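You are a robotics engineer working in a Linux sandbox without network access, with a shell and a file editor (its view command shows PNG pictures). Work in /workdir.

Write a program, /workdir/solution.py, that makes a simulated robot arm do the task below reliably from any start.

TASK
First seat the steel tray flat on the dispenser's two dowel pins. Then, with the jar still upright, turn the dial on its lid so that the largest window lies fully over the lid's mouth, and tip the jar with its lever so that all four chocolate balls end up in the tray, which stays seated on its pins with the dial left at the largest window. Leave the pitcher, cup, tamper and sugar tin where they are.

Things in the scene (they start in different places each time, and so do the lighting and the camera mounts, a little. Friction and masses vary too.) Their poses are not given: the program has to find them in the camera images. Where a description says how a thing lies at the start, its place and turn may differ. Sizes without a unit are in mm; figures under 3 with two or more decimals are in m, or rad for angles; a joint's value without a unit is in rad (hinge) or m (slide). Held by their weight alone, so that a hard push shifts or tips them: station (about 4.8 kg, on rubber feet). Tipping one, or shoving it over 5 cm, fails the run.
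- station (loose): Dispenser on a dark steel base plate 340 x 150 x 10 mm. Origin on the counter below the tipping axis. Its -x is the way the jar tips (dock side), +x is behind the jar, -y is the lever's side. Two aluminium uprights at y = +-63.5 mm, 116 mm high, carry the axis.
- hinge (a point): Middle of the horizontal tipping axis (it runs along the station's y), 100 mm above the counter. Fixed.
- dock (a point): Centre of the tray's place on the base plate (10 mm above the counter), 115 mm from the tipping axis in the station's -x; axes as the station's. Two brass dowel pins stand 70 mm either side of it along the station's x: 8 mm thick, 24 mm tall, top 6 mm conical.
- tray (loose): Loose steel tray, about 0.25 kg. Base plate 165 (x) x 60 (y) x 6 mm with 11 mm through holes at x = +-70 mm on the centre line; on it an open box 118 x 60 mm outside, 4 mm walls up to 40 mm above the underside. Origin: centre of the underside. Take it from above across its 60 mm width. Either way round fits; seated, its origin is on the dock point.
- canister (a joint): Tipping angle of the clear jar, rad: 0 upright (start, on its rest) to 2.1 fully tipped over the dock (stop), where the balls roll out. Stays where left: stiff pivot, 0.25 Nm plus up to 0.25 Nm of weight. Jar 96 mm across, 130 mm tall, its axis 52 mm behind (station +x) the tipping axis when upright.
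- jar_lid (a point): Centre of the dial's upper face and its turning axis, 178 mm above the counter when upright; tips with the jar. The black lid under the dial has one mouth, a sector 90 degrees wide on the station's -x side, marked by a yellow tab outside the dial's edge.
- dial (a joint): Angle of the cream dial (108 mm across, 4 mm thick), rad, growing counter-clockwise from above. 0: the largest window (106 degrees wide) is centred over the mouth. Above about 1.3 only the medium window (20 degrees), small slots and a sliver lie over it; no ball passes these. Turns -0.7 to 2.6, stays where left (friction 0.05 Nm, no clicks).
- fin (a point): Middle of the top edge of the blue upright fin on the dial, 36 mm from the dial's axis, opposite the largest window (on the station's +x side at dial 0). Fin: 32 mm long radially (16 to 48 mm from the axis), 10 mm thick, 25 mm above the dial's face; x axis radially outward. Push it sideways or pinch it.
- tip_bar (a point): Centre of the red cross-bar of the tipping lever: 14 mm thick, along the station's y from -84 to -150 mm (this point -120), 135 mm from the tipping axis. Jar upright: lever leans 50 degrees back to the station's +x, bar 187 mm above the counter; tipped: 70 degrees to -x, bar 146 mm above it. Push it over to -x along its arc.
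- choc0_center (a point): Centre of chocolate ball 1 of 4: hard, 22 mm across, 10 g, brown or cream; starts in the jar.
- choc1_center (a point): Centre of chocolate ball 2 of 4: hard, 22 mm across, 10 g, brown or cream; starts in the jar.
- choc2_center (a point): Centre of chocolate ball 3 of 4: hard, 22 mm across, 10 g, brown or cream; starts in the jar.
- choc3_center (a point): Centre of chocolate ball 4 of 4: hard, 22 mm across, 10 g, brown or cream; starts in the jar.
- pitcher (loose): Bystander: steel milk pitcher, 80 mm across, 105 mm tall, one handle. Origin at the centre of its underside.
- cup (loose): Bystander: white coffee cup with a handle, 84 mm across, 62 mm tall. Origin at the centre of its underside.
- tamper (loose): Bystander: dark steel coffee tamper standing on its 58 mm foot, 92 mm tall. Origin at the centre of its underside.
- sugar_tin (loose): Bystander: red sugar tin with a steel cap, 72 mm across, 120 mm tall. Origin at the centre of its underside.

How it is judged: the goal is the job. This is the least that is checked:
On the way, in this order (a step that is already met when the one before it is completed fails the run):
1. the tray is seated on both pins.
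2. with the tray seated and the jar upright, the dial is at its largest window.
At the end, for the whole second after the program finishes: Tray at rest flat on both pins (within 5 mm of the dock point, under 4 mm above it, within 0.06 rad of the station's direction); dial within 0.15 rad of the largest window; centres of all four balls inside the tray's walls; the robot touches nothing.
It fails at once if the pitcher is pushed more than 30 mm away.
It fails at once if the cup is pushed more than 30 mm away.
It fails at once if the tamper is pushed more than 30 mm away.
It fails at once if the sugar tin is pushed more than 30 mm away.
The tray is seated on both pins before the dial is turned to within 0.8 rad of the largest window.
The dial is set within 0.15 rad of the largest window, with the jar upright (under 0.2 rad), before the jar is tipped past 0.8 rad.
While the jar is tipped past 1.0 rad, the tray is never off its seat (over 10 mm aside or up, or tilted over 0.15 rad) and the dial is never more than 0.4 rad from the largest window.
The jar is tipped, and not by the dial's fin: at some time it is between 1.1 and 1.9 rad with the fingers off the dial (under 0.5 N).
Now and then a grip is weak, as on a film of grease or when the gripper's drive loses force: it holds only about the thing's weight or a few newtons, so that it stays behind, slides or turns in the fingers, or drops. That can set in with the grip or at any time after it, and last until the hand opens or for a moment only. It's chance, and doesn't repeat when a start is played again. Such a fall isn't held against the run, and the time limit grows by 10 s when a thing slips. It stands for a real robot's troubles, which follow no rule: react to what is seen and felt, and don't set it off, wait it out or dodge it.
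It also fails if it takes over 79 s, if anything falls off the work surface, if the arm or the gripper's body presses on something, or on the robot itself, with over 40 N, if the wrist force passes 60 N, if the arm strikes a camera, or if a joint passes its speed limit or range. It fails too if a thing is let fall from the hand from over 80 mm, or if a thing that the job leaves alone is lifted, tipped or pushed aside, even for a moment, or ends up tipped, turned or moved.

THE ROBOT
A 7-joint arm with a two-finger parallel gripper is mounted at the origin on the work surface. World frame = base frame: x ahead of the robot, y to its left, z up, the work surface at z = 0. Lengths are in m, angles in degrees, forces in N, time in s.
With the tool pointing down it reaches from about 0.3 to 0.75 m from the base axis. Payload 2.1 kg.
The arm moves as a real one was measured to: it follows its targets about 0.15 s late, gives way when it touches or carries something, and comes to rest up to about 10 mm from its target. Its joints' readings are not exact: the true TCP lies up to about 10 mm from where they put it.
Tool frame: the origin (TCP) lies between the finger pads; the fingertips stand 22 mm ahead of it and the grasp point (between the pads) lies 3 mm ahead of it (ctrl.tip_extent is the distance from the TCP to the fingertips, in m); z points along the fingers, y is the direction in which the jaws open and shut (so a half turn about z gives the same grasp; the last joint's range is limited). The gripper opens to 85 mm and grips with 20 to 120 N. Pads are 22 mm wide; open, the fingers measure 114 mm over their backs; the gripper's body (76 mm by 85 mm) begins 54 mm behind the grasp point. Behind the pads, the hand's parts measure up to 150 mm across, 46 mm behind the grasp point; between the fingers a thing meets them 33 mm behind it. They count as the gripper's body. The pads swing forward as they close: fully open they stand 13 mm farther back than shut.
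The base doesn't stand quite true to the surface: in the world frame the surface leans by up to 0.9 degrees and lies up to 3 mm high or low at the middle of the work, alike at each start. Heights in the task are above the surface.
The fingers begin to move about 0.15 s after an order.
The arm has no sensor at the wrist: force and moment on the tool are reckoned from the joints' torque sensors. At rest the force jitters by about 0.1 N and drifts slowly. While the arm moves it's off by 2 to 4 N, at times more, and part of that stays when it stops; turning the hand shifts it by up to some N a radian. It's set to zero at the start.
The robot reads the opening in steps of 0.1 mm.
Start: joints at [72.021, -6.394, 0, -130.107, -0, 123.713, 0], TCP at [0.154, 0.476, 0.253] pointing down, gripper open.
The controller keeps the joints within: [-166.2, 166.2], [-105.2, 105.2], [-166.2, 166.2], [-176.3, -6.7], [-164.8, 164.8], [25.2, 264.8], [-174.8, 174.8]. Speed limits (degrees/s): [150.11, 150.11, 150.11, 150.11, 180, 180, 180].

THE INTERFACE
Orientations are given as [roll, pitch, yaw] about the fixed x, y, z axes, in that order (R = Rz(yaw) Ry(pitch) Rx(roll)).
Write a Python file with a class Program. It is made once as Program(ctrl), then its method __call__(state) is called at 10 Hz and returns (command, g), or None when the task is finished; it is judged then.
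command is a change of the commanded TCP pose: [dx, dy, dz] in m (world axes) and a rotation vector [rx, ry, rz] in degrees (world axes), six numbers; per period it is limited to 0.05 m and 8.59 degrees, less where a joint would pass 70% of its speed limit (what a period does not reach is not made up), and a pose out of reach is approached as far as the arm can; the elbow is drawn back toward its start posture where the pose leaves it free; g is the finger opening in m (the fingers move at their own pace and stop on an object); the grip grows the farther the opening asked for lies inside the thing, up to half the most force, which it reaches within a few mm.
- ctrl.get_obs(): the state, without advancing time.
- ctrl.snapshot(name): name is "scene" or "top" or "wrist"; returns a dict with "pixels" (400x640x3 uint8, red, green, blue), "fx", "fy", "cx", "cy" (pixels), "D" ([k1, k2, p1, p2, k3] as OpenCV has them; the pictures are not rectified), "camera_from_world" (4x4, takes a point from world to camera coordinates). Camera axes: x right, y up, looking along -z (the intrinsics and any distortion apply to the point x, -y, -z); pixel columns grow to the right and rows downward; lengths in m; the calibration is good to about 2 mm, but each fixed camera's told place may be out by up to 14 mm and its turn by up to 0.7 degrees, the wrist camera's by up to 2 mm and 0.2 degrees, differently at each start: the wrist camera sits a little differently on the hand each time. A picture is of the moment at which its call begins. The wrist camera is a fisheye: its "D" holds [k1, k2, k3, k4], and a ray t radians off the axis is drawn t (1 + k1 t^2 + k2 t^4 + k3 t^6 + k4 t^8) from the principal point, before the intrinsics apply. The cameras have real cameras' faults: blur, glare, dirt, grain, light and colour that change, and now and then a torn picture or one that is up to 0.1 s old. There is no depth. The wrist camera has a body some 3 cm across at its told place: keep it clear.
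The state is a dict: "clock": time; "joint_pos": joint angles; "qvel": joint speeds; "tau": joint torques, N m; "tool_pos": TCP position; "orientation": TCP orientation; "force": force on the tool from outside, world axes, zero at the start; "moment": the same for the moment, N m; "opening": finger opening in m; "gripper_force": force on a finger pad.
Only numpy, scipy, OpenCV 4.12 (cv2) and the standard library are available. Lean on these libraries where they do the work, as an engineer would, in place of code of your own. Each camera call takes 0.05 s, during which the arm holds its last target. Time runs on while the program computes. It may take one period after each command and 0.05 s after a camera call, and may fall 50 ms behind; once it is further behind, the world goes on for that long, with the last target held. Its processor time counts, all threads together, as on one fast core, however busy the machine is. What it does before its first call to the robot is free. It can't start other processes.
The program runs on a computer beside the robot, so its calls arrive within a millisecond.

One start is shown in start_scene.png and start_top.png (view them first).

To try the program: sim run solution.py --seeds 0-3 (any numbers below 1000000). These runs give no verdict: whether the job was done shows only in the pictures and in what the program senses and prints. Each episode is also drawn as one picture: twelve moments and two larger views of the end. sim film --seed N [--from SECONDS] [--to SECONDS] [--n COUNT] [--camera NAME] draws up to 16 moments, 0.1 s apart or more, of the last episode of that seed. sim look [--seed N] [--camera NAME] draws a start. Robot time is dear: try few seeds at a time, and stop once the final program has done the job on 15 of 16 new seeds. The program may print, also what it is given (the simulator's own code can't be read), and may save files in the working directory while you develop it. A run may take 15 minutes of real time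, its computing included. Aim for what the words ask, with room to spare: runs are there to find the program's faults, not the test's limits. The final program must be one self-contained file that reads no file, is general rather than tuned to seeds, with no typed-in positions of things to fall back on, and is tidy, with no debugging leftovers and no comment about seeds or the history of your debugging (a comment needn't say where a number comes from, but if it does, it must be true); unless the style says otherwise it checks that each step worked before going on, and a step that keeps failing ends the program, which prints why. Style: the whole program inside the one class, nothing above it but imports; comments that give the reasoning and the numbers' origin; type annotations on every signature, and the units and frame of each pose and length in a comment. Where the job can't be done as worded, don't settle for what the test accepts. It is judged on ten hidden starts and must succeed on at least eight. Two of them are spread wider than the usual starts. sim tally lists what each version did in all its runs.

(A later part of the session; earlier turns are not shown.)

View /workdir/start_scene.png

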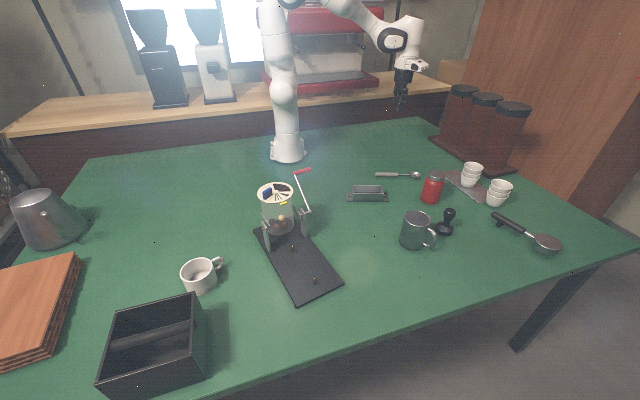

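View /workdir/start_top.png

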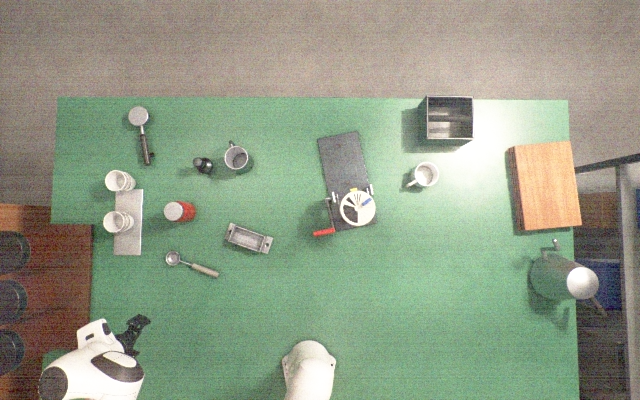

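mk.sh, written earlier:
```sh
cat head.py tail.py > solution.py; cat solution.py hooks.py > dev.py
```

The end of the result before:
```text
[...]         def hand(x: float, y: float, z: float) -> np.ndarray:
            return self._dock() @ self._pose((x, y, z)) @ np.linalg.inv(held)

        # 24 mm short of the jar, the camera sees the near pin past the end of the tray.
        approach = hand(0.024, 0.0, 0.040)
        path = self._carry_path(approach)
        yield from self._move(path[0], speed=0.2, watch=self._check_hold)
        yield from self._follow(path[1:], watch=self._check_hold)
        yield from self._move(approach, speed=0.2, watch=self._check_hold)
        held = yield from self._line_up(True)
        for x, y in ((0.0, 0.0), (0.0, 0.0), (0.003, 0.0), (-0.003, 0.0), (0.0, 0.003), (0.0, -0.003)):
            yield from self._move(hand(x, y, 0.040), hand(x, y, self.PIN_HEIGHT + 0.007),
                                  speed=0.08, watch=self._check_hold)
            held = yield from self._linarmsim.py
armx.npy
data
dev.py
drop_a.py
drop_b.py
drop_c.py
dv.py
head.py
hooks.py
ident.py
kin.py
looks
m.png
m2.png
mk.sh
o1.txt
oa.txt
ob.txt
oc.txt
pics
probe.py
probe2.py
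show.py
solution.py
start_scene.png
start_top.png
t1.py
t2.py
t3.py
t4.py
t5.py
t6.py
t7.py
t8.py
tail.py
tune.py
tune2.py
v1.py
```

```bash
cd /workdir && tail -c +28700 tail.py; cat mk.sh hooks.py show.py t8.py; ls data
```

```text
      for x, y in ((0.0, 0.0), (0.0, 0.0), (0.003, 0.0), (-0.003, 0.0), (0.0, 0.003), (0.0, -0.003)):
            yield from self._move(hand(x, y, 0.040), hand(x, y, self.PIN_HEIGHT + 0.007),
                                  speed=0.08, watch=self._check_hold)
            held = yield from self._line_up(False)
            yield from self._move(hand(x, y, self.PIN_HEIGHT + 0.006))
            yield from self._settle(0.001)
            # Down at 25 mm/s, on to 8 mm past the seat, until something carries 8 N.
            force = self.state["force"][2]
            for z in np.arange(self.PIN_HEIGHT + 0.006, -0.008, -0.0025):
                yield self._command(hand(x, y, z))
                self._check_hold()
                if self.state["force"][2] - force > 8.0:
                    break
            self._stop()
            height = (np.linalg.inv(self._dock()) @ self._tcp(self.state) @ held)[2, 3]
            if height < self.PIN_HEIGHT / 3:
                return
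            self._note(f"the tray stopped {1000 * height:.0f} mm above its seat")
        raise self.Setback("the tray does not go over the pins")

    def _put_down(self) -> Steps:
        """Lowers a tray that has slipped until it meets whatever is below it."""
        self._stop()
        yield from self._wait(0.2)
        start, force = self.wanted[-1], self.state["force"][2]
        for z in np.arange(start[2, 3], self.station[2, 3] + self.TRAY_GRASP_Z + 0.005, -0.005):
            if self.state["force"][2] - force > 7.0 or self.state["opening"] < 0.055:
                break
            yield self._command(self._raised(start, z - start[2, 3]))
        self._stop()

    def _is_seated(self, view: View, tray: np.ndarray) -> bool:
        """Whether the tray is on both pins. So near the dock it can lie level and low in no
        other way: on one pin it leans by 0.15 rad, and on both it stands 24 mm high."""
        if np.linalg.norm(tray[:2, 3] - self._dock()[:2, 3]) > 0.02:
            return False
        self._refit_dock(view, tray, 0.004, 0.004)
        offset = np.linalg.inv(self._dock()) @ tray
        return (np.linalg.norm(offset[:2, 3]) < 0.009 and offset[2, 3] < self.PIN_HEIGHT / 2
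                and abs(self._wrap(self._yaw(offset), np.pi)) < 0.05 and offset[2, 2] > np.cos(0.07))

    def _seat_tray(self, guesses: Sequence[np.ndarray]) -> Steps:
        tray, view = yield from self._measure_tray(guesses, 0.06, 0.16, False)
        self._place_bystanders(view, tray, guesses)
        tray = self._best_way_round(tray)
        for _ in range(4):
            try:
                shift = self._room_needed(tray)
                if shift is not None:
                    self._note("sliding the tray clear of its neighbour")
                    yield from self._drag_tray(tray, shift)
                    tray, view = yield from self._measure_tray([tray @ self._pose(shift)],
                                                               0.04, 0.4, False)
                held = yield from self._pick_tray(tray)
                yield from self._dock_tray(held)
                reach, turn = 0.02, 0.08
            except self.Setback as setback:
                self._note(str(setback))
                yield from self._put_down()
                reach, turn = 0.09, 0.8
            here = self._tcp(self.state)
            self.load = 0.0
            yield from self._set_fingers(self.TRAY_OPEN, False)
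            yield from self._move(self._raised(self.wanted[-1], 0.045), speed=0.15)
            guess = self._pose((here[0, 3], here[1, 3], self.station[2, 3] + 0.005), self._yaw(here))
            tray, view = yield from self._measure_tray([guess], reach, turn, True)
            if self._is_seated(view, tray):
                self._note("the tray is seated")
                return
        raise self.Failure("the tray is not on its pins after four tries")

    # ------------------------------------------------------------------ the dial

    def _read_dial(self, view: View) -> Optional[tuple[np.ndarray, float]]:
        """The dial's pose and angle. Its rim gives its centre, the blue fin the angle roughly,
        and the edges of the fin and the large window give it exactly."""
        lid = self._fit(view, self.disc_shape, self.station @ self._pose(self.LID),
                        (0.005, 0.005, 0.004, 0.005, 0.005, 0.001)).pose
        fin = self._box(0.022, 0.042, -0.002, 0.002, 0.010, 0.022)
        rough = self._peak_of_colour(view, lambda angle: self._apply(lid @ self._pose(yaw=angle), fin),
                                      np.arange(-0.7, 2.6, 0.02), (-1.0, 0.0, 1.0), 10.0)
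        if rough is None:
            return None
        fit = self._fit(view, self.dial_shape, lid @ self._pose(yaw=rough),
                        (0.002, 0.002, 0.003, 0.01, 0.02, 0.04))
        angle = self._yaw(np.linalg.inv(self.station) @ fit.pose)
        return (fit.pose, angle) if fit.score > self.GOOD_FIT else None

    def _measure_dial(self, yaw: float) -> Steps:
        """Looks down on the dial with the hand at `yaw` (station frame), and from other places
        if glare hides it; returns its pose and angle."""
        self.grip = self.OPEN
        for aside in (0.0, 0.06, -0.06):
            position = self.LID + self._apply(self._pose(yaw=yaw), (0.045, aside, 0.085))
            view = yield from self._look(self._over_station(self.station, position, yaw))
            reading = self._read_dial(view)
            if reading is not None:
                return reading
        raise self.Failure("the wrist camera does not find the dial")

    def _turn_dial(self, dial: np.ndarray, turn: float) -> Steps:
        """Turns the dial by `turn`, or as far as the wrist allows. The fingers stand 1.5 mm off
        either side of the fin and push it: a grip would pass the arm's errors on to the jar,
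        which a few newtons tip."""
        opening = 0.013
        z = 0.007 + self.ctrl.tip_extent  # fingertips 7 mm above the dial's face
        turn += np.sign(turn) * 0.002 / self.FIN_RADIUS  # the slack, and 0.5 mm that the arm gives

        def hand(angle: float, flip: float) -> np.ndarray:
            return dial @ self._pose(yaw=angle) @ self._pose((self.FIN_RADIUS, 0, z), flip, roll=np.pi)

        def possible(flip: float) -> float:
            start = hand(0.0, flip)
            wrist = self._wrist_angle(start[:3, 3], self._yaw(start))
            if abs(wrist) > self.WRIST_RANGE:
                return 0.0
            return wrist - np.clip(wrist - turn, -self.WRIST_RANGE, self.WRIST_RANGE)

        flip = max((np.pi, 0.0), key=lambda flip: round(abs(possible(flip)), 3))
        turn = possible(flip)
        self.grip = 0.034
        yield from self._move(self._raised(hand(0.0, flip), 0.045))
        yield from self._move(hand(0.0, flip), speed=0.1)
        yield from self._settle()
        yield from self._set_fingers(opening)
        periods = int(np.ceil((0.6 + 1.2 * abs(turn)) / self.PERIOD))
        for share in self._ease(np.arange(1, periods + 1) / periods):
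            yield self._command(hand(share * turn, flip))
        yield from self._settle(0.001, 0.6)
        yield from self._set_fingers(0.034)
        yield from self._move(self._raised(self.wanted[-1], 0.035), speed=0.2)

    def _set_dial(self) -> Steps:
        """The window is 8 degrees (0.14 rad) wider than the mouth on each side; half of that
        is asked for."""
        dial, angle = yield from self._measure_dial(-np.pi / 2)
        for _ in range(4):
            try:
                yield from self._turn_dial(dial, -angle)
            except self.Setback as setback:
                self._note(str(setback))
            dial, angle = yield from self._measure_dial(np.pi)
            self._note(f"the dial is at {angle:.3f} rad")
            if abs(angle) < 0.07:
                # The lever is next, and the dial is the nearest thing to it.
                shift = dial[:3, 3] - self._apply(self.station, self.LID)
                self.station = self._pose(shift) @ self.station
                return
        raise self.Failure("the dial is not at its largest window after four tries")

    # ------------------------------------------------------------------ the lever

    def _bar_pose(self, tip: float) -> np.ndarray:
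        """TCP pose that pinches the bar with the jar tipped by `tip`, the camera over the jar.
        The hand stays upright, as the arm has no reach to spare, and the bar turns between
        the pads."""
        return self._over_station(self.station, self._bar_point(tip), -np.pi / 2)

    def _measure_tip(self, expected: float) -> Steps:
        """How far the jar is tipped, from where on its arc the red bar is."""
        self.grip = self.OPEN
        along = np.outer(np.linspace(-0.02, 0.02, 9), [0, 1, 0])
        for aside in (0.0, -0.08):
            x = 0.8 * self._bar_point(expected)[0] + aside
            view = yield from self._look(self._over_station(self.station, (x, -0.145, 0.28), -np.pi / 2))
            tip = self._peak_of_colour(
                view, lambda angle: self._apply(self.station, self._bar_point(angle) + along),
                np.arange(-0.3, self.FULL_TIP + 0.3, 0.01), (1.0, -1.0, 0.0), 10.0)
            if tip is not None:
                return tip
        raise self.Failure("the wrist camera does not find the lever's bar")

    def _swing(self, start: float, end: float, rate: float, free: np.ndarray,
               push: float = 25.0) -> Steps:
        """Takes the bar from one tipping angle toward another at `rate` (rad/s) until the force
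        differs by `push` from the `free` hand's; returns the angle asked for last."""
        tip = start
        for tip in np.linspace(start, end, int(np.ceil(abs(end - start) / rate / self.PERIOD)) + 1)[1:]:
            yield self._command(self._bar_pose(tip), False)
            if np.linalg.norm(self.state["force"] - free) > push:
                break
        return tip

    def _check_bar(self) -> None:
        if abs(self.state["opening"] - 0.014) > 0.004 or self.state["gripper_force"] < 1.0:
            raise self.Setback("the bar is not between the fingers")

    def _work_lever(self, tip: float, shakes: int) -> Steps:
        """From the tipping angle `tip`, takes the jar to its stop, shakes it `shakes` times and
        stands it up again, since tipped it hides half of the tray."""
        self.grip = 0.040
        yield from self._move(self._raised(self._bar_pose(tip), 0.055))
        yield from self._move(self._bar_pose(tip), speed=0.15, push=10.0)
        yield from self._settle(0.003)
        free = self.state["force"]
        yield from self._set_fingers(0.012, False)  # a light pinch, 2 mm inside the bar
        self._check_bar()
        # The balls start to roll at about 1.57 rad; slowly from there on, they leave gently.
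        tip = yield from self._swing(tip, max(tip, 1.3), 0.9, free)
        tip = yield from self._swing(tip, max(tip, 2.05), 0.45, free)
        # The bar creeps along the pads, so the stop is found by feel; the pivot takes under 4 N.
        tip = yield from self._swing(tip, self.FULL_TIP + 0.2, 0.3, free, 11.0)
        self._check_bar()
        for _ in range(shakes):
            yield from self._wait(0.3, False)
            yield from self._swing(tip, tip - 0.4, 1.3, free)
            yield from self._swing(tip - 0.4, tip, 1.3, free)
        yield from self._wait(1.0, False)
        tip = yield from self._swing(tip, 1.8, 0.6, free)
        yield from self._swing(tip, -0.05, 1.0, free)
        yield from self._wait(0.3, False)

    def _count_balls(self, view: View, tray: np.ndarray) -> int:
        """How many balls lie in the tray: round outlines of their size, warmer in colour than
        the steel."""
        step, z = 0.001, tray[2, 3] + 0.017  # a ball's centre on the tray's floor
        low, high = tray[:2, 3] - 0.055, tray[:2, 3] + 0.055
        scores = self._sweep(view, self._shape([self._circle(0.0, 0.0, 0.011)], 0.01),
                             low, high, step, [0.0], z)[0]
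        red, green, blue = cv2.split(np.log(self._colour_map(view, low, scores.shape, step, z) + 10))
        warmth = cv2.blur(red - 0.7 * green - 0.3 * blue, (11, 11))
        places = np.dstack([*(low[:, None, None] + step * np.indices(scores.shape)[::-1]),
                            np.full(scores.shape, z)])
        # A ball's centre stays 11 mm from the walls; 3 mm are allowed for error.
        free = (abs(self._apply(np.linalg.inv(tray), places)[..., :2]) < [0.047, 0.018]).all(axis=2)
        scores += np.clip(5 * (warmth - np.percentile(warmth[free], 20)), 0.0, 0.3)
        self.ball_scores = []
        count = 0
        for _ in range(6):
            best = np.unravel_index(np.where(free, scores, -1.0).argmax(), scores.shape)
            self.ball_scores.append(self.Fit(self._pose((*places[best][:2], 0)), scores[best] * free[best]))
            count += scores[best] * free[best] > 0.58
            free &= np.linalg.norm(places - places[best], axis=2) > 0.018
        return min(4, count)

    def _inspect(self) -> Steps:
        """Checks from above that the tray and the dial have stayed put; returns how many balls
        are in the tray. A second look, from a place with other glare, has to confirm a fault."""
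        self.grip = self.OPEN
        count, seated, dial_set = 0, False, False
        for position in ((-0.075, -0.055, 0.28), (-0.110, -0.035, 0.29)):
            view = yield from self._look(self._over_station(self.station, position, -np.pi / 2))
            fit = self._locate(view, self.tray_sketch, self.tray_shape, self._dock(), 0.016, 0.06, 0.02)
            dial = self._read_dial(view)
            dial_set |= dial is not None and abs(dial[1]) < 0.12
            if fit.score > self.GOOD_FIT and self._is_seated(view, fit.pose):
                seated = True
                count = max(count, self._count_balls(view, fit.pose))
            if seated and dial_set and count == 4:
                break
        if not seated:
            raise self.Failure("after tipping, the tray is not seen on its pins")
        if not dial_set:
            self._note("after tipping, the dial is not seen at its largest window")
        return count

    def _pour(self) -> Steps:
        for attempt in range(3):
            tip = yield from self._measure_tip(0.0)
            try:
                yield from self._work_lever(tip, 2 * (attempt > 0))
            except self.Setback as setback:
                self._note(str(setback))
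            self._stop()
            yield from self._set_fingers(0.040, False)
            count = yield from self._inspect()
            self._note(f"{count} of 4 balls are in the tray")
            if count == 4:
                return
            if self.state["clock"] > self.TIME_LIMIT - 21.0:  # what another try takes
                break
        raise self.Failure("not all of the balls are seen in the tray")

    def _run(self) -> Steps:
        try:
            stations, trays = self._survey()
            yield from self._measure_station(stations)
            yield from self._seat_tray(trays)
            yield from self._set_dial()
            yield from self._pour()
            self._note("done")
        except self.Failure as failure:
            self._note(f"stopping: {failure}")
cat head.py tail.py > solution.py; cat solution.py hooks.py > dev.py


import pickle as _pk, time as _tm, os as _os
_Base = Program
def _ps(T): return f"{(T[:3,3]*1000).round(1)} {Rotation.from_matrix(T[:3,:3]).as_euler('xyz',degrees=True).round(2)}"
class _Rec:
    def __init__(s,c): s.c=c; s.tip_extent=c.tip_extent; s.shots=[]
    def get_obs(s): return s.c.get_obs()
    def snapshot(s,n):
        d=s.c.snapshot(n); s.shots.append(dict(d,name=n,obs=s.c.get_obs())); return d
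class Program(_Base):
    def __init__(s,c):
        np.set_printoptions(suppress=True,linewidth=200)
        s.log=[];s.fits=[];s.fn=f'data/r{int(_tm.time()*100)%10**7}_{_os.getpid()}.pkl'; print(s.fn)
        super().__init__(_Rec(c))
    def _fit(s,view,shape,guess,*a,**k):
        f=super()._fit(view,shape,guess,*a,**k)
        n=[k for k,v in s.__dict__.items() if v is shape]; n=n[0] if n else '?'
        s.fits.append((len(s.ctrl.shots),n,guess,f.pose,f.score,a,k))
        print(f"  {s.state['clock']:5.1f} [{len(s.ctrl.shots)}] {n} {f.score:.2f} {_ps(f.pose)}")
        return f
    def _carry_path(s,g):
        r=super()._carry_path(g); print('  carry z',r[0][2,3].round(3),len(r),s._all_bystanders_seen()); return r
    def _count_balls(s,v,t):
        r=super()._count_balls(v,t); s.fits.append((len(s.ctrl.shots),'balls',t,t,0,(),{})); return r
    def _measure_tip(s,*a):
        r=yield from super()._measure_tip(*a); print('  tip',r); return r
    def _find_bystanders(s,*a):
        r=super()._find_bystanders(*a); print('  by',(r[:,:3]*1000).round().astype(int).tolist()); return r
    def __call__(s,st):
        try: r=super().__call__(st)
        except Exception:
            import traceback; print(traceback.format_exc()); r=None
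        s.log.append((dict(st),s.wanted[-1],s._difference(s.sent,s.wanted[-1]),s.grip))
        if r is None: _pk.dump((s.ctrl.shots,s.log,s.fits),open(s.fn,'wb'))
        return r
import sys,glob,os
from dv import *
from solution import Program
def load(f):
    S,L,Fi=pickle.load(open(f,'rb'))
    class F3(Fake):
        def snapshot(s,n): s.i+=1; s.d=S[s.i-1]; return s.d
    F=F3();F.d=S[0];P=Program(F)
    def V(n,k=3): F.i=n-k; F.d=S[n-2]; return P._view(S[n-1]['name'])
    return P,S,L,Fi,V
def trace(P,L,a,b):
    for st,w,tr,g in L:
        if a<=st['clock']<=b:
            d=P._difference(P._tcp(st),w)
            print(f"{st['clock']:.2f}",w[:3,3]*1000,'e',(d[:3]*1000).round(1),np.degrees(d[3:]).round(1),'tr',(tr[:3]*1000).round(1),'F',st['force'].round(1),f"g {g*1000:.0f} {st['opening']*1000:.1f} {st['gripper_force']:.1f}")
if __name__=='__main__':
    f=sys.argv[1] if sys.argv[1]!='-' else max(glob.glob('data/r*'),key=os.path.getmtime)
    P,S,L,Fi,V=load(f)
    if len(sys.argv)>3 and sys.argv[2]=='t': trace(P,L,float(sys.argv[3]),float(sys.argv[4])); sys.exit()
    I=[];ns=[int(x) for x in sys.argv[2:]] or [n for n in range(3,len(S)+1,3) if S[n-1]['name']=='wrist']
    sc=1 if len(ns)<7 else .8
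    for n in ns:
        v=V(n);img=cv2.resize(np.clip(v.rgb[:,:,::-1],0,255).astype(np.uint8),(820*2,500*2));best={}
        for x in Fi:
            if x[0]==n and (x[1] not in best or x[4]>best[x[1]][4]): best[x[1]]=x
        for j,x in enumerate(best.values()):
            if hasattr(P,x[1]): draw(P,v,getattr(P,x[1]),x[3],img,col=[(0,0,255),(255,0,0),(0,255,255),(255,0,255),(0,255,0)][j],covers=x[5][1] if len(x[5])==2 and x[1]=='dock_shape' else ())
        cv2.putText(img,f"{n} t={S[n-1]['obs']['clock']:.1f} "+' '.join(f'{x[4]:.2f}' for x in best.values()),(500,50),0,1.5,(255,255,255),3)
        I.append(cv2.resize(img,None,fx=sc/2,fy=sc/2,interpolation=cv2.INTER_AREA))
    cv2.imwrite('m.png',grid(I,2 if len(I)<7 else 3))
from show import *
I=[]
for f in sorted(sum([glob.glob(a) for a in sys.argv[1:]],[])):
  P,S,L,Fi,V=load(f)
  seat=[x for x in Fi if x[1]=='tray_shape' and x[3][1,3]<.06 and x[3][2,3]<.025 and x[4]>.55]
  for n,T in list({x[0]:x[3] for x in sorted(seat[:1]+[x for x in Fi if x[1]=='balls'],key=lambda x:x[0])}.items()):
    v=V(n);c=P._count_balls(v,T);print(f,n,c,np.array([p.score for p in P.ball_scores]))
    img=np.clip(v.rgb[:,:,::-1]*1.2,0,255).astype(np.uint8);u=v.project(T[:3,3]+[0,0,.02]).astype(int)
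    img=cv2.resize(cv2.getRectSubPix(img,(160,160),tuple(map(float,u))),None,fx=2,fy=2)
    for p in P.ball_scores:
      q=(v.project(p.pose[:3,3]+[0,0,T[2,3]+.017])-u+80)*2;cv2.putText(img,f'{p.score*100:.0f}',(int(q[0])-10,int(q[1])+5),0,.45,(0,255,0),1)
    I.append(img)
cv2.imwrite('m.png',grid(I,6))
p0.pkl
q0.pkl
r1563719_7041.pkl
r1617900_9624.pkl
r1663206_13453.pkl
r1663220_13455.pkl
r1663243_13452.pkl
r1663253_13451.pkl
r1696966_25463.pkl
r1696968_25459.pkl
r1696972_25460.pkl
r1696991_25462.pkl
r1703121_1918.pkl
r1703570_2504.pkl
r1705023_4778.pkl
r1705287_5163.pkl
r1724628_16909.pkl
r1730150_19517.pkl
r1740296_22889.pkl
```

```bash
cd /workdir && cat oc.txt | head -120; cat dv.py; python3 show.py data/r1730150_19517.pkl 21 27 30 33
```

View /workdir/m.png

```text
seed 8: ran (34.31 s, 1.11 s of it while the program computed)
  peaks (forces smoothed over 0.04 s; joint_speed as a share of its limit): {'wrist_N': 8.05, 'joint_speed': 0.62}
  printed:
    data/r1740296_22889.pkl
      by [[494, 471, 38], [629, -438, 75], [848, 579, 75], [746, 249, 75], [644, 393, 30], [821, -573, 30]]
        4.5 [9] station_shape 0.52 [ 593.6 -124.1    8.7] [   1.47    0.03 -170.95]
        4.5 [9] station_shape 0.21 [ 641.4 -116.2    0.6] [  -1.61   -0.2  -170.22]
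        7.1 [12] tray_shape 0.74 [477.6 269.3   6. ] [-0.4  -0.41 12.72]
        7.1 [12] tray_shape 0.43 [451.7 263.8   5.8] [ 0.2  -0.07 13.03]
      by [[499, 473, 38]]
        8.9 [15] tray_shape 0.71 [473.9 272.7   5.6] [-0.48 -0.35 12.98]
       12.6 [18] held_shape 0.69 [472.1 272.4  36.4] [-0.6  -0.29 13.01]
       12.6 [18] held_shape 0.68 [472.  272.4  36. ] [-0.61 -0.17 13.02]
       12.6 [18] held_shape 0.57 [471.3 273.   29.7] [-0.57  1.22 12.97]
       12.6 [18] held_shape 0.69 [472.1 272.4  36.7] [-0.59 -0.41 13.  ]
       12.6 [18] held_shape 0.68 [472.  272.4  36. ] [-0.61 -0.11 13.03]
       12.6 [18] held_shape 0.35 [478.1 275.   37. ] [-0.31 -9.69 12.83]
       12.6 [18] held_shape 0.63 [471.6 272.3  32.2] [-0.55  4.19 12.95]
       12.6 [18] held_shape 0.29 [480.6 276.   39.4] [ -0.27 -14.72  12.82]
       12.6 [18] held_shape 0.34 [470.1 269.5  35.6] [-0.55 16.58 12.95]
      carry z 0.086 32 True
      DROP 16.3167 [0.02945436 0.00407211 0.06690884 1.        ]
     16.5 s: the tray is not between the fingers
       19.9 [21] tray_shape 0.51 [ 735.3 -108.8   21.5] [-0.38 -0.14  9.29]
       19.9 [21] tray_shape 0.43 [ 755.5 -105.    18.6] [ 0.47 -0.27  8.29]
       19.9 [21] tray_shape 0.67 [ 735.3 -110.1   33.8] [ -1.46 -10.87   8.64]
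       19.9 [21] tray_shape 0.48 [ 755.3 -103.6   24.9] [  2.21 -10.61   8.83]
       21.5 [24] tray_shape 0.74 [ 734.6 -104.4   33.6] [ -1.49 -10.5    9.05]
       24.8 [27] held_shape 0.78 [ 733.5 -103.7   65.4] [ -1.33 -10.67   8.68]
      carry z 0.086 6 True
       26.3 [30] held_shape 0.75 [ 731.6 -100.9   58. ] [-1.42  0.08  9.08]
       26.3 [30] dock_shape 0.54 [ 594.8 -120.2    5.4] [   1.47   -0.02 -170.57]
       26.3 [30] dock_shape 0.56 [ 594.9 -120.3    5.4] [   1.5    -0.02 -170.5 ]
       28.0 [33] held_shape 0.72 [706.3 -99.4  47.2] [-1.6  -0.17  9.56]
       28.0 [33] dock_shape 0.62 [ 594.8 -119.5    5.4] [   1.5    -0.   -170.44]
       32.7 [36] tray_shape 0.70 [ 708.6 -106.3   18.6] [-0.75  0.21  9.04]
       32.7 [36] tray_shape 0.70 [ 708.6 -106.2   18.6] [-0.72  0.18  9.1 ]
       32.7 [36] tray_shape 0.68 [ 708.7 -106.9   18.7] [-1.83  0.29  9.04]
       32.7 [36] tray_shape 0.52 [ 703.4 -107.7   17.9] [-1.75  7.43  8.71]
       32.7 [36] dock_shape 0.54 [ 601.3 -123.6    3.7] [   1.51   -0.05 -171.02]
     32.7 s: the tray is seated
     32.7 s: stopping: test over
seed 8 drawn, picture: /workdir/pics/film_19_8.png
1 run
import cv2,numpy as np,pickle,time
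np.set_printoptions(suppress=True,linewidth=200,precision=2)
from scipy.spatial.transform import Rotation as Ro
class Fake:
    tip_extent=.022
    def snapshot(s,n): return s.d
    def get_obs(s): return s.d['obs']
def draw(P,v,shape,pose,img=None,sc=2,col=(0,0,255),covers=(),vis=True):
    if img is None: img=cv2.resize(np.clip(v.rgb[:,:,::-1],0,255).astype(np.uint8),None,fx=sc,fy=sc,interpolation=cv2.INTER_CUBIC)
    pts=P._visible_edges(v,shape,pose,covers)[0] if vis else shape.points
    for u in v.project(P._apply(pose,pts)): cv2.circle(img,tuple(int(x) for x in np.clip((u+.5)*sc-.5,-1e4,1e4)*16),16,col,-1,cv2.LINE_AA,4)
    return img
def ps(T): return f"{T[:3,3]*1000} {Ro.from_matrix(T[:3,:3]).as_euler('xyz',degrees=True)}"
def grid(I,n):
    I=list(I)
    while len(I)%n: I.append(np.zeros_like(I[0]))
    return np.vstack([np.hstack(I[i:i+n]) for i in range(0,len(I),n)])
```

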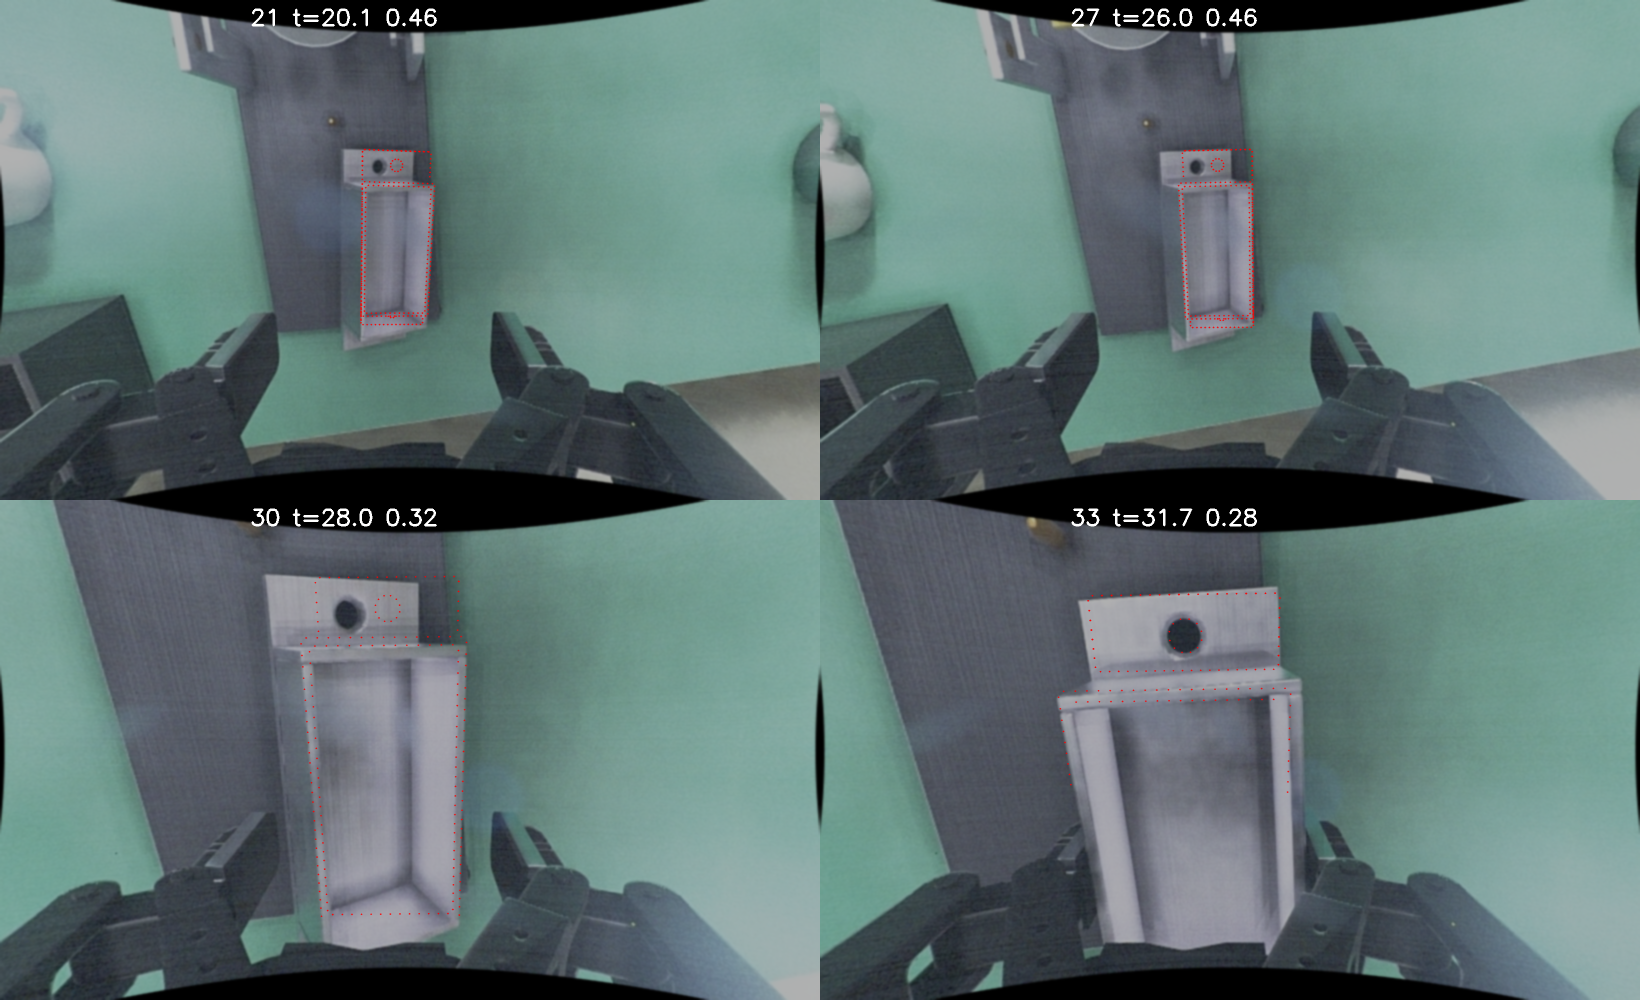

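```bash
cd /workdir && cat > t9.py <<'E'
from show import *
def lean(P,view,level):
    rim=P._pose((0,0,.04))
    best=[]
    centre=P._apply(level.pose,(0,0,.04))
    eye=view.camera[:3,3]
    for roll,pitch in ((0,0.16),(0,-0.16),(0.2,0),(-0.2,0),(0.42,0),(-0.42,0)):
        z=P.station[2,3]+.045+.025*abs(roll)/.42*0.9+.018*abs(pitch)/.16
        c=eye+(centre-eye)*(z-eye[2])/(centre[2]-eye[2])
        g=P._pose(c,P._yaw(level.pose),pitch,roll)@P._pose((0,0,-.04))
        f=P._fit(view,P.tray_shape,g,(.005,.005,.01,.1,.1,.04)); best.append(f)
        print('   ',roll,pitch,round(f.score,2),ps(f.pose))
    return max(best,key=lambda f:f.score)
I=[]
for f,ns in (('data/r1730150_19517.pkl',(21,27)),('data/r1740296_22889.pkl',(21,36)),('data/r1724628_16909.pkl',(21,))):
    P,S,L,Fi,V=load(f)
    P.station=max([x for x in Fi if x[1]=='station_shape'],key=lambda x:x[4])[3]
    for n in ns:
        v=V(n); x=max([x for x in Fi if x[0]==n and x[1]=='tray_shape'][:2],key=lambda x:x[4])
        print(f,n,round(x[4],2),ps(x[3])); t=time.process_time(); b=lean(P,v,P.Fit(x[3],x[4])); print(time.process_time()-t)
        I.append(cv2.resize(draw(P,v,P.tray_shape,b.pose),None,fx=.5,fy=.5,interpolation=cv2.INTER_AREA))
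cv2.imwrite('m.png',grid(I,2))
E
python3 t9.py
```

```text
data/r1730150_19517.pkl 21 0.4 [ 763.78 -150.56    3.55] [ -0.09  -0.2  -10.39]
    0 0.16 0.39 [ 755.85 -152.78    4.47] [ -5.41  10.4  -11.22]
    0 -0.16 0.42 [ 763.45 -153.65    8.31] [ -5.15  -2.51 -10.06]
    0.2 0 0.31 [ 765.24 -140.23   20.29] [ 15.45  -2.5  -10.22]
    -0.2 0 0.43 [ 763.22 -154.35    2.91] [ -5.74  -1.66 -10.02]
    0.42 0 0.29 [ 765.51 -133.13   38.96] [ 28.52  -3.3  -10.18]
    -0.42 0 0.54 [ 759.51 -169.3    34.72] [-29.49  -0.46 -10.39]
1.395203704
data/r1730150_19517.pkl 27 0.4 [ 763.71 -149.26   13.24] [-0.31 -0.75 -8.98]
    0 0.16 0.41 [ 762.94 -150.45   13.16] [-2.31  2.69 -9.06]
    0 -0.16 0.4 [ 763.92 -149.52   15.64] [-0.9  -3.17 -8.71]
    0.2 0 0.36 [ 764.6  -141.32   21.79] [11.54 -2.7  -8.73]
    -0.2 0 0.46 [ 763.25 -153.13   14.23] [-6.35 -2.77 -8.62]
    0.42 0 0.3 [ 765.15 -132.58   42.28] [26.85 -2.46 -8.89]
    -0.42 0 0.56 [ 760.29 -166.88   33.97] [-27.5   -0.38  -9.  ]
1.213445966
data/r1740296_22889.pkl 21 0.51 [ 735.32 -108.85   21.49] [-0.38 -0.14  9.29]
    0 0.16 0.53 [ 734.99 -109.01   19.7 ] [-0.6   4.25  9.31]
    0 -0.16 0.69 [ 735.28 -110.07   33.93] [ -1.36 -10.93   8.68]
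    0.2 0 0.65 [ 734.83 -107.68   34.09] [  2.33 -10.87   8.78]
    -0.2 0 0.63 [ 735.74 -113.87   34.37] [ -7.23 -10.74   8.81]
    0.42 0 0.41 [732.56 -96.65  37.62] [17.4  -9.43  8.61]
    -0.42 0 0.53 [ 735.91 -115.14   26.62] [-7.39 -4.72  7.69]
1.1206255509999998
data/r1740296_22889.pkl 36 0.7 [ 708.62 -106.23   18.59] [-0.72  0.18  9.1 ]
    0 0.16 0.7 [ 708.64 -106.89   18.99] [-1.81  0.42  9.04]
    0 -0.16 0.7 [ 708.73 -106.93   19.03] [-1.9   0.28  9.02]
    0.2 0 0.66 [ 708.31 -104.41   18.97] [1.99 0.23 9.24]
    -0.2 0 0.61 [ 709.21 -110.29   19.88] [-7.16  0.49  8.83]
    0.42 0 0.45 [707.52 -92.51  42.3 ] [18.97  2.58  9.12]
    -0.42 0 0.46 [ 712.19 -120.41   47.89] [-25.69   2.17   8.88]
1.2786463699999997
data/r1724628_16909.pkl 21 0.71 [687.74  16.18   6.3 ] [ -0.11  -0.78 -27.71]
    0 0.16 0.7 [687.69  16.19   7.8 ] [ -0.27  -0.54 -27.74]
    0 -0.16 0.71 [687.81  16.12   6.3 ] [ -0.14  -1.25 -27.7 ]
    0.2 0 0.71 [687.81  16.19   6.37] [ -0.02  -1.08 -27.7 ]
    -0.2 0 0.62 [685.19  11.28   7.53] [ -8.62  -0.95 -27.87]
    0.42 0 0.45 [694.45  28.77  35.64] [ 18.93  -3.51 -27.7 ]
    -0.42 0 0.44 [677.57   4.9   35.11] [-26.31   1.47 -28.02]
1.2952426939999997
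```

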